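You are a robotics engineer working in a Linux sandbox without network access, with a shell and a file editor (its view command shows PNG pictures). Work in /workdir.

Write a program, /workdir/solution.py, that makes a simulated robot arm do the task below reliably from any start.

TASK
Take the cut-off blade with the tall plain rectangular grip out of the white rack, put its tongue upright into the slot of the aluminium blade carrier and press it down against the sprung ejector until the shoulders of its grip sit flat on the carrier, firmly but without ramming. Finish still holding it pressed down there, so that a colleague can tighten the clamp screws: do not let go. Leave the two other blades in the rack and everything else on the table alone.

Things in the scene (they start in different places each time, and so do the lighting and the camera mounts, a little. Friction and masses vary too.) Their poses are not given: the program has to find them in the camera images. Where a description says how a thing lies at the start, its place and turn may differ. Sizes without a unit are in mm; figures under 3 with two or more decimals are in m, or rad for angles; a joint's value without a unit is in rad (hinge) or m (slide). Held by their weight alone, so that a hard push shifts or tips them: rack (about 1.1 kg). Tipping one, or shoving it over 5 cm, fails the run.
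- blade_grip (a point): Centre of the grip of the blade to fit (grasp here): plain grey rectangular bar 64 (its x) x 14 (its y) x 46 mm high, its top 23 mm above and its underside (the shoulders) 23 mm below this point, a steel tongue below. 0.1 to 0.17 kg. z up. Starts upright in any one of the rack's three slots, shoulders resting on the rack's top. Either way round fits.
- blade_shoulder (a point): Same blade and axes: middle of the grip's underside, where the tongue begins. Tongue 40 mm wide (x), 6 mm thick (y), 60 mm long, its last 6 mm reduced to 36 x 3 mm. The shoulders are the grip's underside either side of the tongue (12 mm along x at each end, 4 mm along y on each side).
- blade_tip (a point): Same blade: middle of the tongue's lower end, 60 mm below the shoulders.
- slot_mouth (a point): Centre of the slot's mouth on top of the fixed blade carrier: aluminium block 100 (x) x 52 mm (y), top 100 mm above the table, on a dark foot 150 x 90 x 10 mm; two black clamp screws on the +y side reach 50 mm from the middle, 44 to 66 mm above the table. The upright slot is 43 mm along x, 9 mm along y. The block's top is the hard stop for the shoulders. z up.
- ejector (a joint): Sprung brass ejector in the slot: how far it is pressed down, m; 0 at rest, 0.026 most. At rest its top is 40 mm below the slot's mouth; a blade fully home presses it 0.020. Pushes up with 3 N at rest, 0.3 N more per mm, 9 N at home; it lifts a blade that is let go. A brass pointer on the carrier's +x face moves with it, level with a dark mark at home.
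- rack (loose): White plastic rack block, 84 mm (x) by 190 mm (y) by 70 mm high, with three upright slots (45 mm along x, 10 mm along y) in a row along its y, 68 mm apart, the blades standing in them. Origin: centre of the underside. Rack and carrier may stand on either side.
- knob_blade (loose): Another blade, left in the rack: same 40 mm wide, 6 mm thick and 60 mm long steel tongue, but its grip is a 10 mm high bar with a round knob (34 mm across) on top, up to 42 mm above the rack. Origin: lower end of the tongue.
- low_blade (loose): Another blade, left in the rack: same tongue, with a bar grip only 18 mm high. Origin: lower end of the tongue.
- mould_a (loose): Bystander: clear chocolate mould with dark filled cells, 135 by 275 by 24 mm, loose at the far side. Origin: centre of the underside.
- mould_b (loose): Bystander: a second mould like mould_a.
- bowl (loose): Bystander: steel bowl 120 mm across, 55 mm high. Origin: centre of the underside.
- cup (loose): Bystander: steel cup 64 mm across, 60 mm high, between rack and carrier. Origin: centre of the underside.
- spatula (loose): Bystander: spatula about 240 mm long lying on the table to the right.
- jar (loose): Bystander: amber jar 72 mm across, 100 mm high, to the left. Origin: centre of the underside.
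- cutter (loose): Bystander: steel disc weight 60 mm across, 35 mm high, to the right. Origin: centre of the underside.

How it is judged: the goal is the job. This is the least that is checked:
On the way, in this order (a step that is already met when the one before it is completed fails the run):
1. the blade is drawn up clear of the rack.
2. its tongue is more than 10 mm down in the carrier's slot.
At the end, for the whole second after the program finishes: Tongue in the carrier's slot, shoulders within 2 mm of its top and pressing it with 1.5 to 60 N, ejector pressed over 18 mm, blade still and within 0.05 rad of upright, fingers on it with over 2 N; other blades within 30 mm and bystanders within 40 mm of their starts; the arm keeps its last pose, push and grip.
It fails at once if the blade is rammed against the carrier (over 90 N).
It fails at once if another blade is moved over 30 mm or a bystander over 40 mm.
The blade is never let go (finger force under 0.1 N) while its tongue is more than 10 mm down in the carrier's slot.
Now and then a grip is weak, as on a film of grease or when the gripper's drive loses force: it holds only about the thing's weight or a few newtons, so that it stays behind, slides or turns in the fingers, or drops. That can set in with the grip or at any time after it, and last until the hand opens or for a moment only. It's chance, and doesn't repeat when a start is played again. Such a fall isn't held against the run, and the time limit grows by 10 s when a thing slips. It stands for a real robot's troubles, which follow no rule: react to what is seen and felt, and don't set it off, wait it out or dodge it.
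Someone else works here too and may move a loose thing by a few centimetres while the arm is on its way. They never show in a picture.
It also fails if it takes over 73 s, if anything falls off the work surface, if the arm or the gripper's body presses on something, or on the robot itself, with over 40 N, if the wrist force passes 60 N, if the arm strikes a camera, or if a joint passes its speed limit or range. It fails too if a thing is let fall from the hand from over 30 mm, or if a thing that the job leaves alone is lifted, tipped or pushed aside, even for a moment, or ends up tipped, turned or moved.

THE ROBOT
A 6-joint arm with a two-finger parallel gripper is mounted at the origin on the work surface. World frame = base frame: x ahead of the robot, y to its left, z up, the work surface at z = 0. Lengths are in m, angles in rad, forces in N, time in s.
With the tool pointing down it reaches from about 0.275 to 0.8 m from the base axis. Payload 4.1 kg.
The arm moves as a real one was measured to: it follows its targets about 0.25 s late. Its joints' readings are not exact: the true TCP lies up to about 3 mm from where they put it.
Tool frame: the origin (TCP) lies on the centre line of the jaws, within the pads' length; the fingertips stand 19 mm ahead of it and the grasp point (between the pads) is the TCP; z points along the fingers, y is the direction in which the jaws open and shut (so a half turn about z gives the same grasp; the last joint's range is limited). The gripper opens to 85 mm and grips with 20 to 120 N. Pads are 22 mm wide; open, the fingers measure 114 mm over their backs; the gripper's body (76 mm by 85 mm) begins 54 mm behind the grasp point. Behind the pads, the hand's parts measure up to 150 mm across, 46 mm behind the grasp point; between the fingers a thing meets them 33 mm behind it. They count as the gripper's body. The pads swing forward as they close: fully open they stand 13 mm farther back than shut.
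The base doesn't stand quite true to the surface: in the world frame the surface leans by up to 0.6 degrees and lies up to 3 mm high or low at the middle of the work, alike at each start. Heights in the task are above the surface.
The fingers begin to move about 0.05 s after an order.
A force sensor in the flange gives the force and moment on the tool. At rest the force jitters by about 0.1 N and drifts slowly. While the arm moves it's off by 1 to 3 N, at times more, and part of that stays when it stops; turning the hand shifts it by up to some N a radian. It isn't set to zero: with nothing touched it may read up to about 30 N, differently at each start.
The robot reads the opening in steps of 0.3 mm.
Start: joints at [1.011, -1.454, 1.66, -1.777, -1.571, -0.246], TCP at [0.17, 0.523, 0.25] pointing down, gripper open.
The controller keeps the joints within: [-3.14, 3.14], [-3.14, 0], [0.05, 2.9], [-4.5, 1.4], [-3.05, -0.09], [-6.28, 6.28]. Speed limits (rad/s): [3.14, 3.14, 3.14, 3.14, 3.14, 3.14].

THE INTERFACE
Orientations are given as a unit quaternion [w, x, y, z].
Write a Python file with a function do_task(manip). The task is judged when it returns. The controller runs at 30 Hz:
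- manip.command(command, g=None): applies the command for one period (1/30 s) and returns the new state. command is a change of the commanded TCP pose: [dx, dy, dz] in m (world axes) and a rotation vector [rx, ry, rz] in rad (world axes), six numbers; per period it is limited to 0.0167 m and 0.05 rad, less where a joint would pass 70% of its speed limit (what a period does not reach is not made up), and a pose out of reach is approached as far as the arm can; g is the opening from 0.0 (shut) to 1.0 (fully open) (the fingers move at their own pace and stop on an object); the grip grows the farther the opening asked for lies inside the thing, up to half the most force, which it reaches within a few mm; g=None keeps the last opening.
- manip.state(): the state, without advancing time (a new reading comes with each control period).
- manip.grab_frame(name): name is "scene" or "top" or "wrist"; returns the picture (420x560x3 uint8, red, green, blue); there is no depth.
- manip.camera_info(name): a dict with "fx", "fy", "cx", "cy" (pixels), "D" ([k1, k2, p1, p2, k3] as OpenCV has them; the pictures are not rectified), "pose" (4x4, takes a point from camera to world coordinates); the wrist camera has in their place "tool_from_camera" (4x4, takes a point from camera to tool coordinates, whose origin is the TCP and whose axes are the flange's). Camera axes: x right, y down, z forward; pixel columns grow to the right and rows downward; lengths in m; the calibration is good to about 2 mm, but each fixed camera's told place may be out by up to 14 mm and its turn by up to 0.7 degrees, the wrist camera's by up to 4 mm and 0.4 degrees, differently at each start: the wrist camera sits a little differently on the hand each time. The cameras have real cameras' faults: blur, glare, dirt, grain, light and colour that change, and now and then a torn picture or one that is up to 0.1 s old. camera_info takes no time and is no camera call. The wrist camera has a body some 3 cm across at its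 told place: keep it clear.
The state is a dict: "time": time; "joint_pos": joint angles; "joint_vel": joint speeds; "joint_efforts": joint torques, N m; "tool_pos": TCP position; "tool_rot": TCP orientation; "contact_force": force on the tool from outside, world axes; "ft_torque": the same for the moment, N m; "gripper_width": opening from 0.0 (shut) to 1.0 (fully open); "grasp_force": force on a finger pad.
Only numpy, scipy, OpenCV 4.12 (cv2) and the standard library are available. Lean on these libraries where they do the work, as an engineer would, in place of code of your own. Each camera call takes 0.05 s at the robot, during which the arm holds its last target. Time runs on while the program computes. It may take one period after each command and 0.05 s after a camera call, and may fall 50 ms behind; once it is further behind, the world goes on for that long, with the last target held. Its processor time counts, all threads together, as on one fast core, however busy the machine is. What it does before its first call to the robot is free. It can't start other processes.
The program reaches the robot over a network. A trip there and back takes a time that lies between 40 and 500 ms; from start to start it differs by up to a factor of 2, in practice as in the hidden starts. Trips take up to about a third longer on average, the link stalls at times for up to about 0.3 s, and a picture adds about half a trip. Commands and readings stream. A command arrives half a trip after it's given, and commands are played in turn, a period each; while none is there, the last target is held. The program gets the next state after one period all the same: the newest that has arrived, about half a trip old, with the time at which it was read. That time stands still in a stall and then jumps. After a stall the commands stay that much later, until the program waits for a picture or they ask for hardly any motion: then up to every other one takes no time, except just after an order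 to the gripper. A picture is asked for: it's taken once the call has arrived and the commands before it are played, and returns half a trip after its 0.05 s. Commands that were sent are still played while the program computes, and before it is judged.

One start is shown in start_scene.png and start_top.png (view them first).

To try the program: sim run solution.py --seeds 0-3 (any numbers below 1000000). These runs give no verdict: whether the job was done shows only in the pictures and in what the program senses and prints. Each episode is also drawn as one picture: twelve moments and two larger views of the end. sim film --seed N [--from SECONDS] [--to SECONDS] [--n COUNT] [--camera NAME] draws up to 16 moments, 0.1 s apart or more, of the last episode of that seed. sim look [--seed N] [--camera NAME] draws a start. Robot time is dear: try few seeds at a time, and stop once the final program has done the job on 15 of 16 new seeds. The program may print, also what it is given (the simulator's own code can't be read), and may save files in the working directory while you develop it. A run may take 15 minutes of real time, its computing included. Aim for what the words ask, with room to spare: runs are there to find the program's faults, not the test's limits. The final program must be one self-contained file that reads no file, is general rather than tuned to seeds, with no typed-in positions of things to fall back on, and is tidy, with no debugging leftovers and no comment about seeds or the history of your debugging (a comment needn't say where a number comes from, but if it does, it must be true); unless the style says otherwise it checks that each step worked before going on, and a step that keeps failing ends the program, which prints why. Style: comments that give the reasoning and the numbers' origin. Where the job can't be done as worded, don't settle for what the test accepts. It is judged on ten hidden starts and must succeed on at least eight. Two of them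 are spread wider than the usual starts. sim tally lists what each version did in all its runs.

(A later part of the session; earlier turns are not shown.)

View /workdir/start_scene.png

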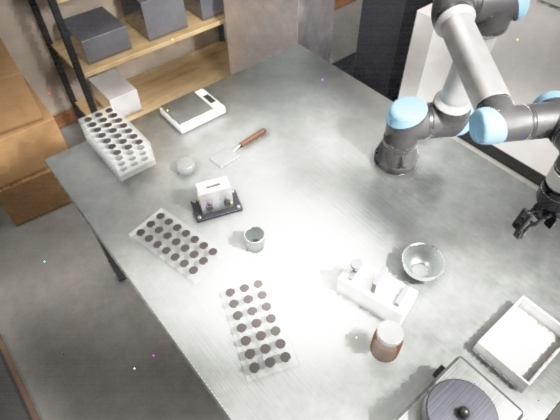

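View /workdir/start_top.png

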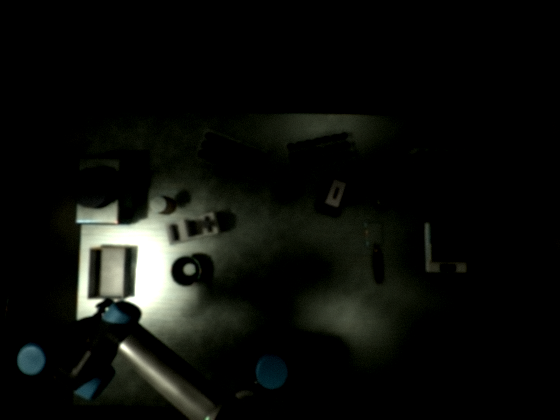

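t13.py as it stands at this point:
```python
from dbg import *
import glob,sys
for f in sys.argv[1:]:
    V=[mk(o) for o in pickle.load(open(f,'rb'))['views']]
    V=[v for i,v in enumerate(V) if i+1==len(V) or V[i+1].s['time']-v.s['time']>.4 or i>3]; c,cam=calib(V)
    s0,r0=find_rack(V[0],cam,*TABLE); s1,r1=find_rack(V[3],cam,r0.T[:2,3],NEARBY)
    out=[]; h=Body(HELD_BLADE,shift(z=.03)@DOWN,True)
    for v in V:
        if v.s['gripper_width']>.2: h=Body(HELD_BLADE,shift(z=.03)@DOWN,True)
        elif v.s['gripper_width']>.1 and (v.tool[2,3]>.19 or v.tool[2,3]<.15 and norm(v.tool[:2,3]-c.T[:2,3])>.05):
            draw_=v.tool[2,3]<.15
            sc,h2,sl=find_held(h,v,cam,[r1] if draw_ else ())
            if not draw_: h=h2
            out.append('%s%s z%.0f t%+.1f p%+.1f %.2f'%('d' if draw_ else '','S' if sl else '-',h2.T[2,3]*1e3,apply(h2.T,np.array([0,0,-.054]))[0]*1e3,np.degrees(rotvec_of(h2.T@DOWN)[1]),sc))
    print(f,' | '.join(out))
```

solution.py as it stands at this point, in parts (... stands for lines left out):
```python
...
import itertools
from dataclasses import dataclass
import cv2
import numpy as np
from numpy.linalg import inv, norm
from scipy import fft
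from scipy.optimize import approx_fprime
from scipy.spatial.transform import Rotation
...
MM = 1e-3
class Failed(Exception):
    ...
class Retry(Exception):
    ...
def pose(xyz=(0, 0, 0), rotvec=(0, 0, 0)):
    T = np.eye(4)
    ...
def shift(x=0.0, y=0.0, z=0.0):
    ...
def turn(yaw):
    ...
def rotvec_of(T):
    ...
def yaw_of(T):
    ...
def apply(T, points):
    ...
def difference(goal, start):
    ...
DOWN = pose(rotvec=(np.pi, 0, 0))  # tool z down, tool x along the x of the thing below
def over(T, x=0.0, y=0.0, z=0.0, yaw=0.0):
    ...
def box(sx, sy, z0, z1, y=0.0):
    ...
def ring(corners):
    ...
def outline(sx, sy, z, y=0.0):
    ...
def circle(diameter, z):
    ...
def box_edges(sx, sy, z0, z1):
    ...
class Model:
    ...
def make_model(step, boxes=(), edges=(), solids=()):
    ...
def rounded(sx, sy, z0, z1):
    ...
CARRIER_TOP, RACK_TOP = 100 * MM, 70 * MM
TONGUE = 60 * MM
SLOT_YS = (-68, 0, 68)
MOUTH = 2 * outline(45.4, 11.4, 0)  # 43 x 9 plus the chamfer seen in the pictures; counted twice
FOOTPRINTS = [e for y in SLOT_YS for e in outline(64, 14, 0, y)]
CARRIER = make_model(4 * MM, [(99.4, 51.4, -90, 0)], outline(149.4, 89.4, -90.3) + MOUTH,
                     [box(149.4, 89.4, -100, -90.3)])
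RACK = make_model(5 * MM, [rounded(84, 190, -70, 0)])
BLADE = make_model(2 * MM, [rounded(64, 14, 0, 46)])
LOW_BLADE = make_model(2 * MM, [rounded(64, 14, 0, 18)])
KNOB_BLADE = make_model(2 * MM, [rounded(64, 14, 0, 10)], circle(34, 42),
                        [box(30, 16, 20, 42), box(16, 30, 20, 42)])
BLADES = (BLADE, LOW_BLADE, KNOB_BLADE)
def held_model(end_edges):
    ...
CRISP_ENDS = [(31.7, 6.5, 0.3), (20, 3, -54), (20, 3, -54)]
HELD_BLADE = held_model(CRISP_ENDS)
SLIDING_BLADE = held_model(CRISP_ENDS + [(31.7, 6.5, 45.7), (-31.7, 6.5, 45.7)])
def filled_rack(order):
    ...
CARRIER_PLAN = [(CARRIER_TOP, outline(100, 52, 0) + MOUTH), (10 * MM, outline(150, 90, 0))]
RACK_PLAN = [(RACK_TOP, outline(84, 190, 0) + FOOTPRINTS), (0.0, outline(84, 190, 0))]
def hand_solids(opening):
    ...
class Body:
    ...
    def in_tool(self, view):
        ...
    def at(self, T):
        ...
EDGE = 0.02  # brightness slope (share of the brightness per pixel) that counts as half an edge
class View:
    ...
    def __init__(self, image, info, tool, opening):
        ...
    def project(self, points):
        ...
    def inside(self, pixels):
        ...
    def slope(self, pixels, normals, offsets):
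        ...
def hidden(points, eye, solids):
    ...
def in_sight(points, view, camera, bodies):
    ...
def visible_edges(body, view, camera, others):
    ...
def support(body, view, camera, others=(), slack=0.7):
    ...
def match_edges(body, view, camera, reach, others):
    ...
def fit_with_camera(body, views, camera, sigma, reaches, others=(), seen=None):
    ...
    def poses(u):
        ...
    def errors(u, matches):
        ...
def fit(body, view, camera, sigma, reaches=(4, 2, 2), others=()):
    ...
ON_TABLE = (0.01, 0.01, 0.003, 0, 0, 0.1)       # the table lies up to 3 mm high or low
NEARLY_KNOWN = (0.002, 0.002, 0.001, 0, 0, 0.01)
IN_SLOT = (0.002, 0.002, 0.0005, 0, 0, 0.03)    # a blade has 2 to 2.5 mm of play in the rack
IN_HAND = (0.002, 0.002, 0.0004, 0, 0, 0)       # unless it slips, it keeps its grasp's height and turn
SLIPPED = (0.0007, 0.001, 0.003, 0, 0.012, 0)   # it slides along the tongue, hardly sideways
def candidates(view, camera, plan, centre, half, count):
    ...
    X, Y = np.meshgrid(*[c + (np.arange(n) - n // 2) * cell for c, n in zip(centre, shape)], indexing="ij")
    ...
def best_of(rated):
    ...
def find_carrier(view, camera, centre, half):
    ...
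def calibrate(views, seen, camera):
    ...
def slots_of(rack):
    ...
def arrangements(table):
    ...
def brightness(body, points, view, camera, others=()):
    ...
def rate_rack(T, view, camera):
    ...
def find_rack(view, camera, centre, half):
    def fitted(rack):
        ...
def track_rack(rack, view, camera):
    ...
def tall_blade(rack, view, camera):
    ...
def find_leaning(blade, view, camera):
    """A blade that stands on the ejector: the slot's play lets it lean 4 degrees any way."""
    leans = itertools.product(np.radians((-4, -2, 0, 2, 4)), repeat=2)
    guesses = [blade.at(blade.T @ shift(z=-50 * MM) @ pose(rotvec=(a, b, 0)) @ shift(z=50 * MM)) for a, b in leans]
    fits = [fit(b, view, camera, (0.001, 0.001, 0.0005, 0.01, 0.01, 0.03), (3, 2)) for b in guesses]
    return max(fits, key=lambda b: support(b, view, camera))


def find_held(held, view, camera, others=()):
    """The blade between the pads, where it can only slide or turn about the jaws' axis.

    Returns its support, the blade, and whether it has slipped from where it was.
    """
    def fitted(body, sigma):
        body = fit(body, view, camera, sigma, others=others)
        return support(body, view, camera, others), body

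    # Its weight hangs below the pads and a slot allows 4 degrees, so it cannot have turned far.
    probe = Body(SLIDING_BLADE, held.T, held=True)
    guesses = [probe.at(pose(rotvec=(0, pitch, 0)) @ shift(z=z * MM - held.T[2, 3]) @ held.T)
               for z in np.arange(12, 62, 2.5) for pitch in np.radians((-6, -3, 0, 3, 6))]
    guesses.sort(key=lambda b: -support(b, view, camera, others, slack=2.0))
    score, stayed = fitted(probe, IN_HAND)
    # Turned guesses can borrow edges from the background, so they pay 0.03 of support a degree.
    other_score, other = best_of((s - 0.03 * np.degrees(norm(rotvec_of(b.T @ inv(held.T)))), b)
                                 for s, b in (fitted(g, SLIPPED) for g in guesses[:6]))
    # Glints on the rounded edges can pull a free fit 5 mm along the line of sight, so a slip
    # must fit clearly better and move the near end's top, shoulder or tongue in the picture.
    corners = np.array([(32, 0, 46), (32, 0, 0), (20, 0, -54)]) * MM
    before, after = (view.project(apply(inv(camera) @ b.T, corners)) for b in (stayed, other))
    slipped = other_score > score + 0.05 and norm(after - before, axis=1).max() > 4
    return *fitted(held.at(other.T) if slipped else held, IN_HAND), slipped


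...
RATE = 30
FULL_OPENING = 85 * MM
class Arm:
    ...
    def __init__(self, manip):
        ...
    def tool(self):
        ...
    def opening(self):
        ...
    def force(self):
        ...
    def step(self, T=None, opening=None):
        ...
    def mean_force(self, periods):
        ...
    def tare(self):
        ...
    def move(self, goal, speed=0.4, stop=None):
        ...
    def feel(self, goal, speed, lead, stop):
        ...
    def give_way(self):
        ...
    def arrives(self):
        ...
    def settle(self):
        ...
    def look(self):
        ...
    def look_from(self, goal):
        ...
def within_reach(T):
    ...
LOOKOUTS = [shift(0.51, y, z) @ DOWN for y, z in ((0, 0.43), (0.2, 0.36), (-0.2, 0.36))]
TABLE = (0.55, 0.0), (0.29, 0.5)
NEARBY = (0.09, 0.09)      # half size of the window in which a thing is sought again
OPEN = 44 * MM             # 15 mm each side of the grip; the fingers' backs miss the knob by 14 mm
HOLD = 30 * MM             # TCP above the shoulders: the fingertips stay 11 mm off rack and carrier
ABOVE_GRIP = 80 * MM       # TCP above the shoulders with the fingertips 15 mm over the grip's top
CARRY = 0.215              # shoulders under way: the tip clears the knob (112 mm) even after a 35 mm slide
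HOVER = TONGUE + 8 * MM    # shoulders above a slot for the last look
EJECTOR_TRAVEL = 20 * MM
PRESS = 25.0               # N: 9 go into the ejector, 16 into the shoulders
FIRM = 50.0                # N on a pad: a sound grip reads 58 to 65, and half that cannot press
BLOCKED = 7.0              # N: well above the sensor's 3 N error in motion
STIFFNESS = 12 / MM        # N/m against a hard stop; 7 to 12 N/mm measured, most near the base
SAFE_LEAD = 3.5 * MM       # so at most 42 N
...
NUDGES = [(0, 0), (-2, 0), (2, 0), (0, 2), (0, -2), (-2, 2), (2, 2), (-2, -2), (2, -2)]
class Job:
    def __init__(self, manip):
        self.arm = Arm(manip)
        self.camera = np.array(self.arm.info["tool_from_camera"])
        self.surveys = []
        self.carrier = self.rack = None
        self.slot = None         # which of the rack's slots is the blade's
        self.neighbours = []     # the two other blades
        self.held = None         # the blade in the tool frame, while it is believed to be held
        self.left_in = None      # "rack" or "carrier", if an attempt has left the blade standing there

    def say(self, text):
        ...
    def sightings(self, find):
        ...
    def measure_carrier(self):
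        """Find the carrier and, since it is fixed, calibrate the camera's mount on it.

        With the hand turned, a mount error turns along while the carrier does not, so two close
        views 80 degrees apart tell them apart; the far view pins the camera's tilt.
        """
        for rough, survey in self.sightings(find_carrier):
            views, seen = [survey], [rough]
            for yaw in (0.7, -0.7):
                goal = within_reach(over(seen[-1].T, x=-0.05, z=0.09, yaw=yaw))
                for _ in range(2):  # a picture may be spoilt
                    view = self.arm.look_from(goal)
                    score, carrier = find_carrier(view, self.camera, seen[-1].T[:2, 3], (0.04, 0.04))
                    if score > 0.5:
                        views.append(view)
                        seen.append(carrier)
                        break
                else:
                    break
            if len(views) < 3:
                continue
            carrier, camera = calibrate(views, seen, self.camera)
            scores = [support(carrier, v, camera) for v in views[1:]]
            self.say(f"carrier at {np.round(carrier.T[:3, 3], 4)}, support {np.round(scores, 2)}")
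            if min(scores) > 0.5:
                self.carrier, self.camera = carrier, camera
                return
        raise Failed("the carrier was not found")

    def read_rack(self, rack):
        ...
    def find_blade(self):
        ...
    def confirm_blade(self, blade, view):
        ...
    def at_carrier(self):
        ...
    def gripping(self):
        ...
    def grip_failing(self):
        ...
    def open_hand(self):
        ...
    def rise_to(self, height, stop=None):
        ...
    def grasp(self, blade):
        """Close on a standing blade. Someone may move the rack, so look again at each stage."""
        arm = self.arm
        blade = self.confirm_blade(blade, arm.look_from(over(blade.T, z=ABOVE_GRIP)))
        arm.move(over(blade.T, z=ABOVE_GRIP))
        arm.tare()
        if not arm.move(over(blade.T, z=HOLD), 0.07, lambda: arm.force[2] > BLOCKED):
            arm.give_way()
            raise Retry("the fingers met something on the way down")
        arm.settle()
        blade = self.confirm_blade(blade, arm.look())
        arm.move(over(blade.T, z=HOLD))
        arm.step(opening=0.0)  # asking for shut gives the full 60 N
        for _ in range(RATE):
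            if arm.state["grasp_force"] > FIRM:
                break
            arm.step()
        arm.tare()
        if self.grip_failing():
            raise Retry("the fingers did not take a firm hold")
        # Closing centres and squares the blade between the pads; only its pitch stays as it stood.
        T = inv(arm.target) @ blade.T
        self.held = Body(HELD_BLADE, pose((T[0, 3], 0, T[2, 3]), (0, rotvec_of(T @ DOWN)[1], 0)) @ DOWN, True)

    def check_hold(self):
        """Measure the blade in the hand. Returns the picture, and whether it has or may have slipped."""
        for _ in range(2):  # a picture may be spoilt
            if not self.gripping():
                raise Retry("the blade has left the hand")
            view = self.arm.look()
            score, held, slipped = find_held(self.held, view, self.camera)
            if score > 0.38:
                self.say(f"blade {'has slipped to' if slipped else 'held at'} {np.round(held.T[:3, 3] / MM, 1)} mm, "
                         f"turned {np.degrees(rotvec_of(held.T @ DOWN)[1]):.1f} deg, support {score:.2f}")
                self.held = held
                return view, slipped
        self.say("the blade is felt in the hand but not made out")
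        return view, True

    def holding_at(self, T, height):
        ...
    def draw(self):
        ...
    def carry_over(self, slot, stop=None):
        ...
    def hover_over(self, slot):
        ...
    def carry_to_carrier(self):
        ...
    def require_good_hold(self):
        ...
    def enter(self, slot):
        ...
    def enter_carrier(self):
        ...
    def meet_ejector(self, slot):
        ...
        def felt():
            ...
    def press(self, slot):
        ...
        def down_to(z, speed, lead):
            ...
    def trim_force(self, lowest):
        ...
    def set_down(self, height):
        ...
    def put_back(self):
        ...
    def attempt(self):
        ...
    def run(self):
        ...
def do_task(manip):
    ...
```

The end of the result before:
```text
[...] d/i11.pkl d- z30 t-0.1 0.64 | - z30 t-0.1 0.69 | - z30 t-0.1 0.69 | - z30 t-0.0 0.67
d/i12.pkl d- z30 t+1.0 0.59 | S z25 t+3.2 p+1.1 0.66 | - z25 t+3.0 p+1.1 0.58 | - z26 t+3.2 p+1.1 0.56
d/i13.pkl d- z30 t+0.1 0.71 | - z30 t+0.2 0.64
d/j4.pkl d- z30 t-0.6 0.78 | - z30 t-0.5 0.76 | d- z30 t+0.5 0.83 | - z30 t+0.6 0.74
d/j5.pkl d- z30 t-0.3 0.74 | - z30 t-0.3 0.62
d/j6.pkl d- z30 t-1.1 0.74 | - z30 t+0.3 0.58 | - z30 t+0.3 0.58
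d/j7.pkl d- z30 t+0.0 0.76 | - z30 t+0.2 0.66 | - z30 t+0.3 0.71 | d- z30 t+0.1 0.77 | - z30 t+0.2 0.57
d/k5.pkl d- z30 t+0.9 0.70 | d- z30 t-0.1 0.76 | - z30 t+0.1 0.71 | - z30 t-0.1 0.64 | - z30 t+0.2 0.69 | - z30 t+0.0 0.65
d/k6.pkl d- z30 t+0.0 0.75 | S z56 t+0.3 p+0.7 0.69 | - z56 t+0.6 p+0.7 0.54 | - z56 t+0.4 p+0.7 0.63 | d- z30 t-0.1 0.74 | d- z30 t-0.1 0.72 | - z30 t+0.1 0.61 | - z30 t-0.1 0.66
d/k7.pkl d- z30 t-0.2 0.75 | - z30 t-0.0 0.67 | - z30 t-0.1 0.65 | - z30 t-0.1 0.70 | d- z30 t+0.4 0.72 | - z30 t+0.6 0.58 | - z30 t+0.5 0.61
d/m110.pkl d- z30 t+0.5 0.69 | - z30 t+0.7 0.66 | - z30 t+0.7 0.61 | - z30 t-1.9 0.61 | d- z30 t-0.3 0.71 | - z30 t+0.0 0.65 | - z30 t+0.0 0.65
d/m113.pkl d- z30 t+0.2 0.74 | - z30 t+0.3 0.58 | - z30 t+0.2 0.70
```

```bash
cd /workdir; python3 - <<'E'
s=open('solution.py').read()
def rep(a,b):
    global s
    assert s.count(a)==1,a
    s=s.replace(a,b)
rep("def find_held(held, view, camera, others=()):","def find_held(held, view, camera, others=(), pushed=False):")
rep("""    Returns its support, the blade, and whether it has slipped from where it was.
""","""    It can have slid up into the hand only if it has been `pushed` from below.
    Returns its support, the blade, and whether it has slipped from where it was.
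""")
rep("""    probe = Body(SLIDING_BLADE, held.T, held=True)
""","""    probe = Body(SLIDING_BLADE, held.T, held=True)
    nearest = 10 * MM if pushed else held.T[2, 3] - 2 * MM
""")
rep("for z in np.arange(12, 62, 2.5) for pitch","for z in np.arange(nearest / MM + 2, 65, 2.5) for pitch")
rep("""for g in guesses[:6]))
""","""for g in guesses[:6]) if b.T[2, 3] > nearest)
    if other is None:
        return *fitted(held, IN_HAND), False
""")
rep("find_held(self.held, view, self.camera)","find_held(self.held, view, self.camera, pushed=self.pushed)")
rep("""        self.left_in = None      #""","""        self.pushed = False      # whether it may have met anything from below since the grasp
        self.left_in = None      #""")
rep("""0)) @ DOWN, True)
""","""0)) @ DOWN, True)
        self.pushed = False
""")
rep("""        arm.tare()
        if arm.feel(self.holding_at(slot, TONGUE - 14""","""        arm.tare()
        self.pushed = True
        if arm.feel(self.holding_at(slot, TONGUE - 14""")
open('solution.py','w').write(s)
E
export OMP_NUM_THREADS=1; python3 t13.py d/i12.pkl & python3 t13.py d/k6.pkl & wait; awk 'length>120' solution.py; md5sum solution.py
sim run solution.py --seeds 200-207 > v3.txt; grep -v -e "printed:" -e drawn -e " blade at" -e " carrier at" v3.txt
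```

```text
d/i12.pkl d- z30 t+1.0 p+0.0 0.59 | - z30 t+1.1 p+0.0 0.56 | - z30 t+0.8 p+0.0 0.53 | - z30 t+1.1 p+0.0 0.61
d/k6.pkl d- z30 t+0.0 p+0.0 0.75 | S z56 t-0.2 p+0.5 0.68 | - z56 t+0.1 p+0.5 0.55 | - z56 t+0.0 p+0.5 0.62 | d- z30 t-0.1 p+0.0 0.74 | d- z30 t-0.1 p+0.0 0.72 | - z30 t+0.1 p+0.0 0.61 | - z30 t-0.1 p+0.0 0.66
47ae12f3fb1a2e8c7f255877efc028ba  solution.py
seed 200: ran (32.93 s, 1.77 s of it while the program computed)
  peaks (forces smoothed over 0.04 s; joint_speed as a share of its limit): {'wrist_N': 23.16, 'joint_speed': 0.42}
     10.9 s  rack at [ 0.5493 -0.2017  0.0703], score 0.81, blade margin 0.14
     21.4 s  blade held at [ 0.4  0.4 30.1] mm, turned 0.0 deg, support 0.66
     23.0 s  blade held at [ 0.2  0.5 30.1] mm, turned 0.0 deg, support 0.73
     23.0 s  slot at [0.6156 0.1292 0.0992], support 0.78
     31.5 s  pressing with [-5.2  0.5 23.3] N, 20.1 mm past the ejector's top
     31.5 s  the blade is home and held pressed down
seed 201: ran (34.07 s, 1.86 s of it while the program computed)
  peaks (forces smoothed over 0.04 s; joint_speed as a share of its limit): {'wrist_N': 32.19, 'joint_speed': 0.5}
     11.3 s  rack at [ 0.537  -0.2691  0.07  ], score 0.83, blade margin 0.15
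     22.1 s  blade held at [ 0.5  0.5 30. ] mm, turned 0.0 deg, support 0.52
     23.7 s  blade held at [ 0.5  1.6 29.9] mm, turned 0.0 deg, support 0.80
     23.7 s  slot at [0.4807 0.1078 0.0993], support 0.81
     32.6 s  pressing with [-4.5  0.3 22. ] N, 19.7 mm past the ejector's top
     32.6 s  the blade is home and held pressed down
seed 202: ran (33.68 s, 1.75 s of it while the program computed)
  peaks (forces smoothed over 0.04 s; joint_speed as a share of its limit): {'wrist_N': 25.93, 'joint_speed': 0.43}
     11.5 s  rack at [ 0.4343 -0.2221  0.0703], score 0.74, blade margin 0.12
     22.4 s  blade held at [ 0.5 -0.1 29.9] mm, turned 0.0 deg, support 0.63
     23.9 s  blade held at [ 0.4  0.  29.8] mm, turned 0.0 deg, support 0.59
     23.9 s  slot at [0.576  0.1868 0.0991], support 0.72
     32.1 s  pressing with [-7.2 -1.6 25.2] N, 19.9 mm past the ejector's top
     32.1 s  the blade is home and held pressed down
seed 203: ran (32.01 s, 1.85 s of it while the program computed)
  peaks (forces smoothed over 0.04 s; joint_speed as a share of its limit): {'wrist_N': 30.81, 'joint_speed': 0.48}
     10.8 s  rack at [ 0.45   -0.2763  0.0707], score 0.83, blade margin 0.13
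     20.7 s  blade held at [-0.8  0.2 30. ] mm, turned 0.0 deg, support 0.62
     22.1 s  blade held at [-1.   0.3 30. ] mm, turned 0.0 deg, support 0.64
     22.1 s  slot at [0.5054 0.126  0.0977], support 0.75
     30.6 s  pressing with [-1.2  0.1 23.7] N, 19.7 mm past the ejector's top
     30.6 s  the blade is home and held pressed down
seed 204: ran (31.63 s, 1.77 s of it while the program computed)
  peaks (forces smoothed over 0.04 s; joint_speed as a share of its limit): {'wrist_N': 28.42, 'joint_speed': 0.55}
     10.8 s  rack at [ 0.413  -0.0968  0.0691], score 0.82, blade margin 0.18
     21.0 s  blade held at [-0.3 -0.  30. ] mm, turned 0.0 deg, support 0.70
     22.4 s  blade held at [-0.3  0.1 30. ] mm, turned 0.0 deg, support 0.75
     22.4 s  slot at [0.4558 0.1679 0.0983], support 0.85
     30.2 s  pressing with [-6.  -1.  28.2] N, 20.1 mm past the ejector's top
     30.2 s  the blade is home and held pressed down
seed 205: ran (31.31 s, 1.85 s of it while the program computed)
  peaks (forces smoothed over 0.04 s; joint_speed as a share of its limit): {'wrist_N': 24.46, 'joint_speed': 0.54}
     11.4 s  rack at [ 0.4927 -0.1406  0.0749], score 0.75, blade margin 0.17
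     21.3 s  blade held at [ 0.6 -0.5 30.1] mm, turned 0.0 deg, support 0.54
     22.8 s  blade held at [ 0.4 -0.4 30.2] mm, turned 0.0 deg, support 0.65
     22.8 s  slot at [0.4613 0.2895 0.0972], support 0.64
     29.9 s  pressing with [-5.4 -2.7 24.7] N, 20.1 mm past the ejector's top
     29.9 s  the blade is home and held pressed down
seed 206: ran (31.77 s, 1.79 s of it while the program computed)
  peaks (forces smoothed over 0.04 s; joint_speed as a share of its limit): {'wrist_N': 23.61, 'joint_speed': 0.39}
     11.2 s  rack at [ 0.5411 -0.3222  0.0712], score 0.83, blade margin 0.19
     21.0 s  blade held at [-0.   0.1 30. ] mm, turned 0.0 deg, support 0.69
     22.5 s  blade held at [-0.1  0.3 30.1] mm, turned 0.0 deg, support 0.66
     22.5 s  slot at [0.5198 0.0972 0.0991], support 0.78
     30.4 s  pressing with [-5.1  0.3 24.5] N, 20.2 mm past the ejector's top
     30.4 s  the blade is home and held pressed down
seed 207: ran (35.46 s, 1.93 s of it while the program computed)
  peaks (forces smoothed over 0.04 s; joint_speed as a share of its limit): {'wrist_N': 25.56, 'joint_speed': 0.53}
     11.8 s  rack at [ 0.4375 -0.1341  0.0708], score 0.81, blade margin 0.17
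     23.2 s  blade held at [-0.4 -0.  30. ] mm, turned 0.0 deg, support 0.79
     24.9 s  blade held at [-0.5 -0.1 30. ] mm, turned 0.0 deg, support 0.85
     24.9 s  slot at [0.657  0.1397 0.0991], support 0.79
     34.0 s  pressing with [-4.7 -0.5 26.2] N, 20.4 mm past the ejector's top
     34.0 s  the blade is home and held pressed down
8 run
```

```bash
cd /workdir; sim run solution.py --seeds 208-215 > v4.txt; grep -v -e "printed:" -e drawn -e " blade at" -e " carrier at" v4.txt
python3 - <<'E'
import cv2,numpy as np,glob
ims=[]
for s in range(200,216):
    im=cv2.imread(glob.glob(f'pics/film_*_{s}.png')[0])[675:]; w=cv2.resize(im[150:310,235:335],None,fx=2,fy=2,interpolation=cv2.INTER_CUBIC); t=im[120:340,780:1080]
    t=cv2.resize(t,(280,205)); t=np.vstack([t,np.zeros((115,280,3),np.uint8)])
    c=(255*(np.hstack([w,t])/255.)**.75).astype(np.uint8); cv2.putText(c,str(s),(220,260),0,.9,(0,0,255),2); ims.append(c)
cv2.imwrite('m1.png',np.vstack([np.hstack(ims[i:i+4]) for i in range(0,16,4)]))
E
```

View /workdir/m1.png

```text
seed 208: ran (34.51 s, 1.9 s of it while the program computed)
  peaks (forces smoothed over 0.04 s; joint_speed as a share of its limit): {'wrist_N': 22.24, 'joint_speed': 0.42}
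     11.8 s  rack at [ 0.4496 -0.3025  0.0732], score 0.82, blade margin 0.21
     22.4 s  blade held at [ 0.7  0.4 29.9] mm, turned 0.0 deg, support 0.65
     23.9 s  blade held at [ 0.6  0.4 29.8] mm, turned 0.0 deg, support 0.68
     23.9 s  slot at [0.6756 0.1415 0.1005], support 0.83
     33.1 s  pressing with [-5.4  0.2 22.3] N, 20.1 mm past the ejector's top
     33.1 s  the blade is home and held pressed down
seed 209: ran (35.14 s, 1.95 s of it while the program computed)
  peaks (forces smoothed over 0.04 s; joint_speed as a share of its limit): {'wrist_N': 25.23, 'joint_speed': 0.45}
     11.9 s  rack at [0.4913 0.3232 0.0667], score 0.83, blade margin 0.29
     23.7 s  blade held at [ 0.3 -0.  30. ] mm, turned 0.0 deg, support 0.57
     25.3 s  blade held at [ 0.4 -0.  30. ] mm, turned 0.0 deg, support 0.51
     25.3 s  slot at [ 0.5864 -0.1455  0.1015], support 0.73
     33.7 s  pressing with [-7.7  2.2 25.1] N, 20.0 mm past the ejector's top
     33.7 s  the blade is home and held pressed down
seed 210: ran (35.53 s, 1.72 s of it while the program computed)
  peaks (forces smoothed over 0.04 s; joint_speed as a share of its limit): {'wrist_N': 25.34, 'joint_speed': 0.42}
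     11.7 s  rack at [0.4487 0.3363 0.0651], score 0.69, blade margin 0.25
     23.2 s  blade held at [-0.2 -0.6 29.8] mm, turned 0.0 deg, support 0.71
     24.8 s  blade held at [-0.3 -0.7 29.7] mm, turned 0.0 deg, support 0.72
     24.8 s  slot at [ 0.5914 -0.0936  0.1008], support 0.83
     34.0 s  pressing with [-4.   1.3 25.4] N, 20.2 mm past the ejector's top
     34.0 s  the blade is home and held pressed down
seed 211: ran (36.82 s, 1.99 s of it while the program computed)
  peaks (forces smoothed over 0.04 s; joint_speed as a share of its limit): {'wrist_N': 25.16, 'joint_speed': 0.51}
     12.1 s  rack at [ 0.5245 -0.1822  0.0705], score 0.79, blade margin 0.13
     22.1 s  blade held at [ 1.3  0.3 30.1] mm, turned 0.0 deg, support 0.55
     25.4 s  blade held at [ 1.3  0.3 30.2] mm, turned 0.0 deg, support 0.61
     27.2 s  blade held at [ 1.1  0.4 30.3] mm, turned 0.0 deg, support 0.54
     27.2 s  slot at [0.4878 0.2512 0.0986], support 0.75
     35.4 s  pressing with [-4.7 -1.1 24.9] N, 19.9 mm past the ejector's top
     35.4 s  the blade is home and held pressed down
seed 212: ran (32.57 s, 1.81 s of it while the program computed)
  peaks (forces smoothed over 0.04 s; joint_speed as a share of its limit): {'wrist_N': 24.06, 'joint_speed': 0.42}
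     10.9 s  rack at [0.3966 0.2583 0.0662], score 0.83, blade margin 0.30
     21.7 s  blade held at [-0.1 -0.8 29.8] mm, turned 0.0 deg, support 0.65
     23.2 s  blade held at [-0.1 -0.8 29.7] mm, turned 0.0 deg, support 0.59
     23.2 s  slot at [ 0.5815 -0.1266  0.101 ], support 0.83
     31.1 s  pressing with [-5.7  1.3 24.3] N, 19.4 mm past the ejector's top
     31.1 s  the blade is home and held pressed down
seed 213: ran (33.25 s, 1.97 s of it while the program computed)
  peaks (forces smoothed over 0.04 s; joint_speed as a share of its limit): {'wrist_N': 22.5, 'joint_speed': 0.42}
     11.7 s  rack at [0.5258 0.2336 0.0672], score 0.82, blade margin 0.19
     23.1 s  blade held at [ 0.2 -0.2 29.8] mm, turned 0.0 deg, support 0.71
     24.6 s  blade held at [ 0.1 -0.1 29.7] mm, turned 0.0 deg, support 0.72
     24.6 s  slot at [ 0.5214 -0.286   0.1019], support 0.82
     31.8 s  pressing with [-4.4  2.7 23. ] N, 19.8 mm past the ejector's top
     31.8 s  the blade is home and held pressed down
seed 214: ran (32.29 s, 2.02 s of it while the program computed)
  peaks (forces smoothed over 0.04 s; joint_speed as a share of its limit): {'wrist_N': 26.21, 'joint_speed': 0.54}
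     11.6 s  rack at [ 0.5932 -0.1339  0.0709], score 0.78, blade margin 0.09
     21.8 s  blade held at [ 0.1  0.1 30.1] mm, turned 0.0 deg, support 0.65
     23.3 s  blade held at [-0.1  0.1 30.2] mm, turned 0.0 deg, support 0.73
     23.3 s  slot at [0.5245 0.2145 0.0979], support 0.83
     30.9 s  pressing with [-8.6 -2.5 25.8] N, 20.4 mm past the ejector's top
     30.9 s  the blade is home and held pressed down
seed 215: ran (32.39 s, 1.93 s of it while the program computed)
  peaks (forces smoothed over 0.04 s; joint_speed as a share of its limit): {'wrist_N': 23.4, 'joint_speed': 0.55}
     11.1 s  rack at [ 0.6114 -0.1464  0.0697], score 0.70, blade margin 0.13
     21.2 s  blade held at [-0.   0.3 30.1] mm, turned 0.0 deg, support 0.68
     22.8 s  blade held at [-0.2  0.3 30.2] mm, turned 0.0 deg, support 0.69
     22.8 s  slot at [0.5686 0.2105 0.0983], support 0.75
     30.9 s  pressing with [-4.1 -0.3 24.5] N, 20.1 mm past the ejector's top
     30.9 s  the blade is home and held pressed down
8 run
```

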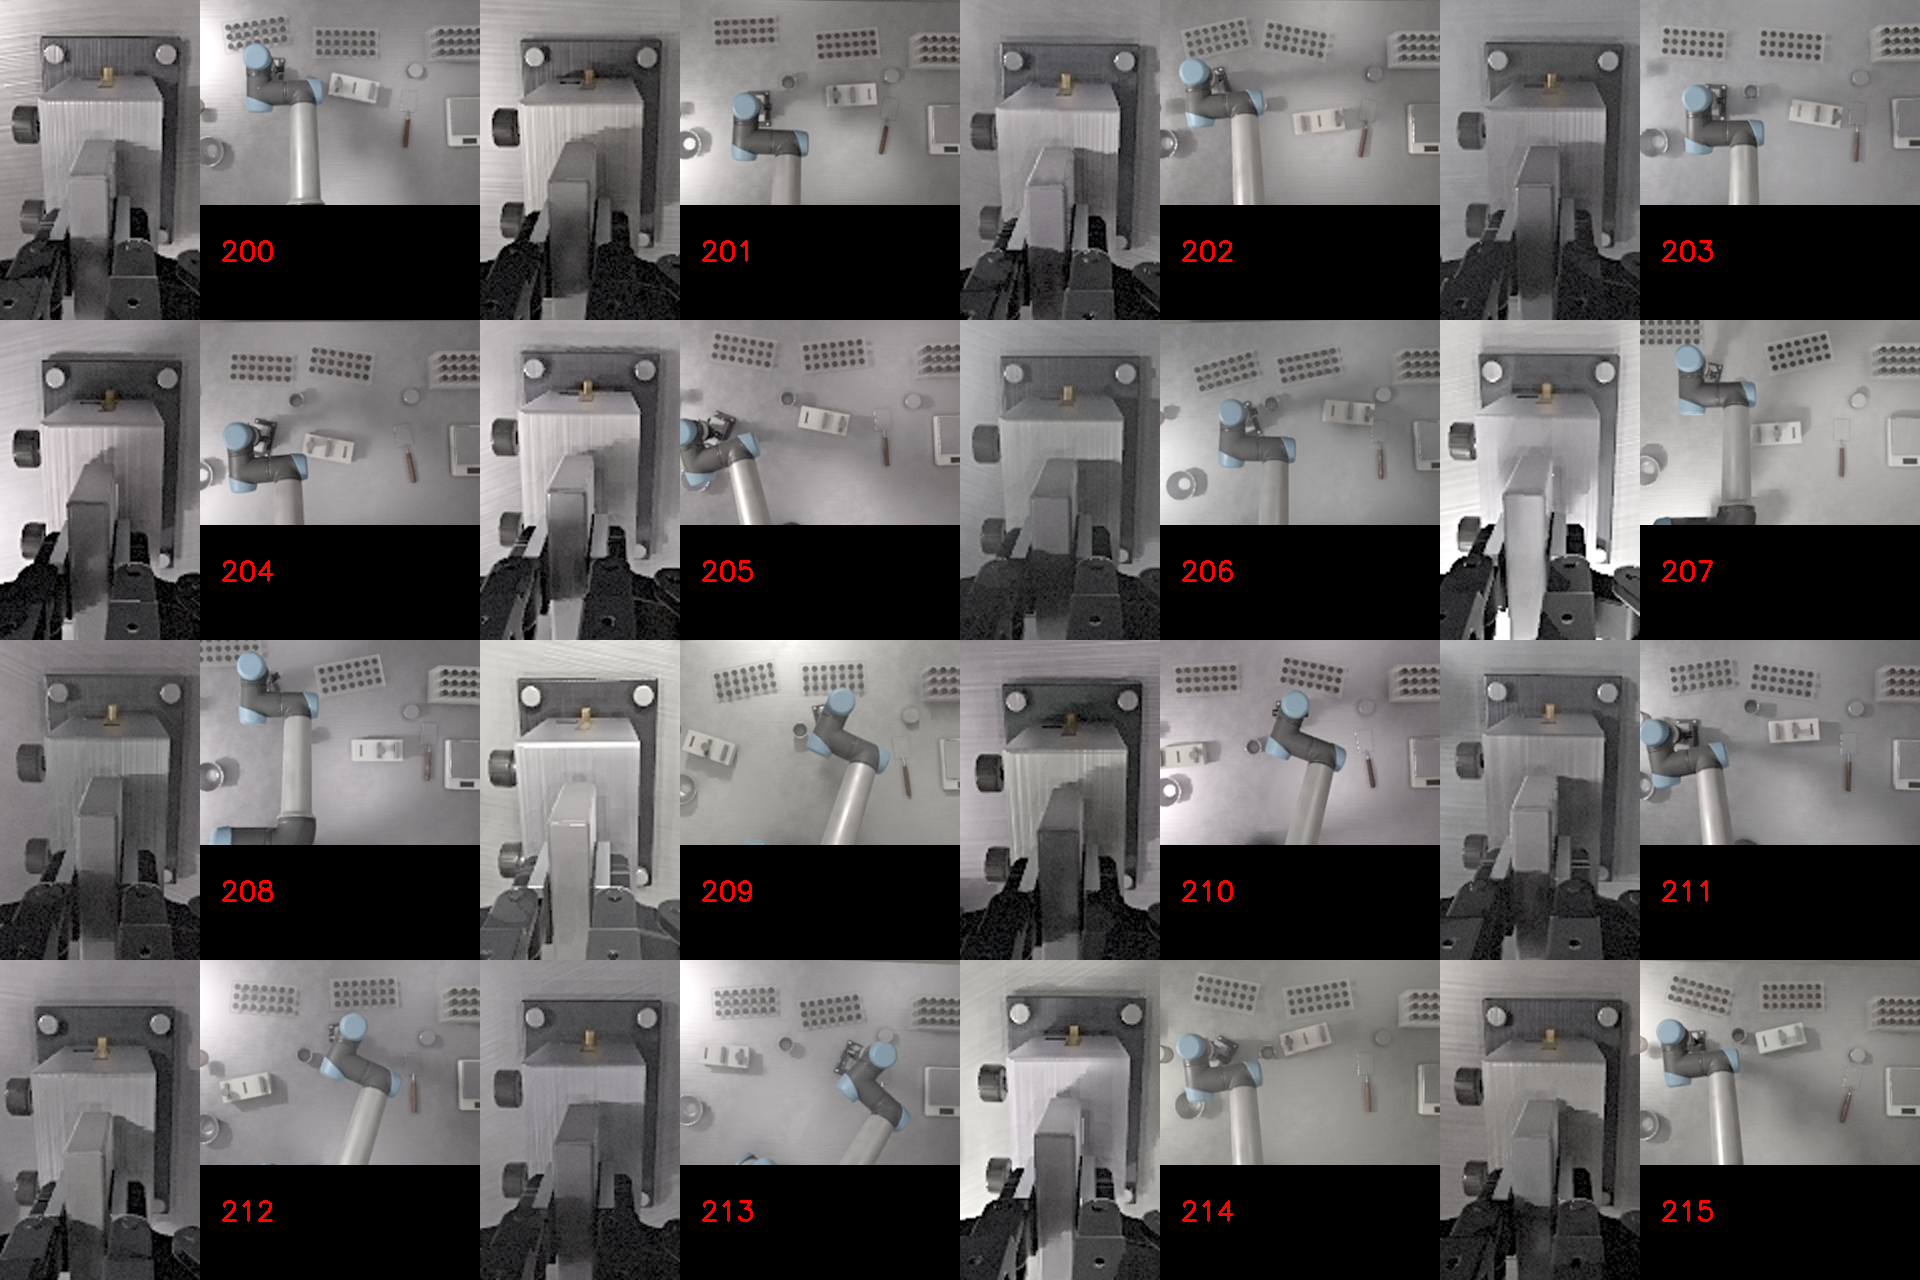

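```bash
cd /workdir; md5sum solution.py; grep -n -i -E "seed|pickle|open\(|imwrite|debug|TODO" solution.py; python3 - <<'E'
import re,ast
s=open('solution.py').read(); t=ast.parse(s)
names=[n.name for n in ast.walk(t) if isinstance(n,(ast.FunctionDef,ast.ClassDef))]+[x.id for n in t.body if isinstance(n,ast.Assign) for g in n.targets for x in ast.walk(g) if isinstance(x,ast.Name)]
print('used once:',[n for n in names if len(re.findall(r'\b'+n+r'\b',s))<2])
E
sim tally | tail -40
```

```text
47ae12f3fb1a2e8c7f255877efc028ba  solution.py
used once: ['do_task']
version 1, probe.py: 1 runs, on seeds 0; peak wrist force 1 N, highest fall 0 mm, largest shift of a thing to be left alone 0 mm
version 2, collect.py: 8 runs, on seeds 0-7; peak wrist force 2 N, highest fall 0 mm, largest shift of a thing to be left alone 0 mm
version 3, e1.py: 3 runs, on seeds 0-2; peak wrist force 61 N, highest fall 0 mm, largest shift of a thing to be left alone 640 mm
version 4, dev.py: 4 runs, on seeds 0-3; peak wrist force 40 N, highest fall 1 mm, largest shift of a thing to be left alone 0 mm
version 5, dev.py: 8 runs, on seeds 4-11; peak wrist force 30 N, highest fall 0 mm, largest shift of a thing to be left alone 6 mm
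version 6, dev.py: 3 runs, on seeds 11-13; peak wrist force 36 N, highest fall 0 mm, largest shift of a thing to be left alone 0 mm
version 7, dev.py: 4 runs, on seeds 4-7; peak wrist force 60 N, highest fall 16 mm, largest shift of a thing to be left alone 4 mm
version 8, dev.py: 3 runs, on seeds 5-7; peak wrist force 28 N, highest fall 10 mm, largest shift of a thing to be left alone 0 mm
version 9, solution.py: 16 runs, on seeds 100-115; peak wrist force 40 N, highest fall 0 mm, largest shift of a thing to be left alone 0 mm
version 10, dev.py: 2 runs, on seeds 110,113; peak wrist force 27 N, highest fall 3 mm, largest shift of a thing to be left alone 0 mm
version 11, solution.py as it stands: 16 runs, on seeds 200-215; peak wrist force 32 N, highest fall 0 mm, largest shift of a thing to be left alone 0 mm
```

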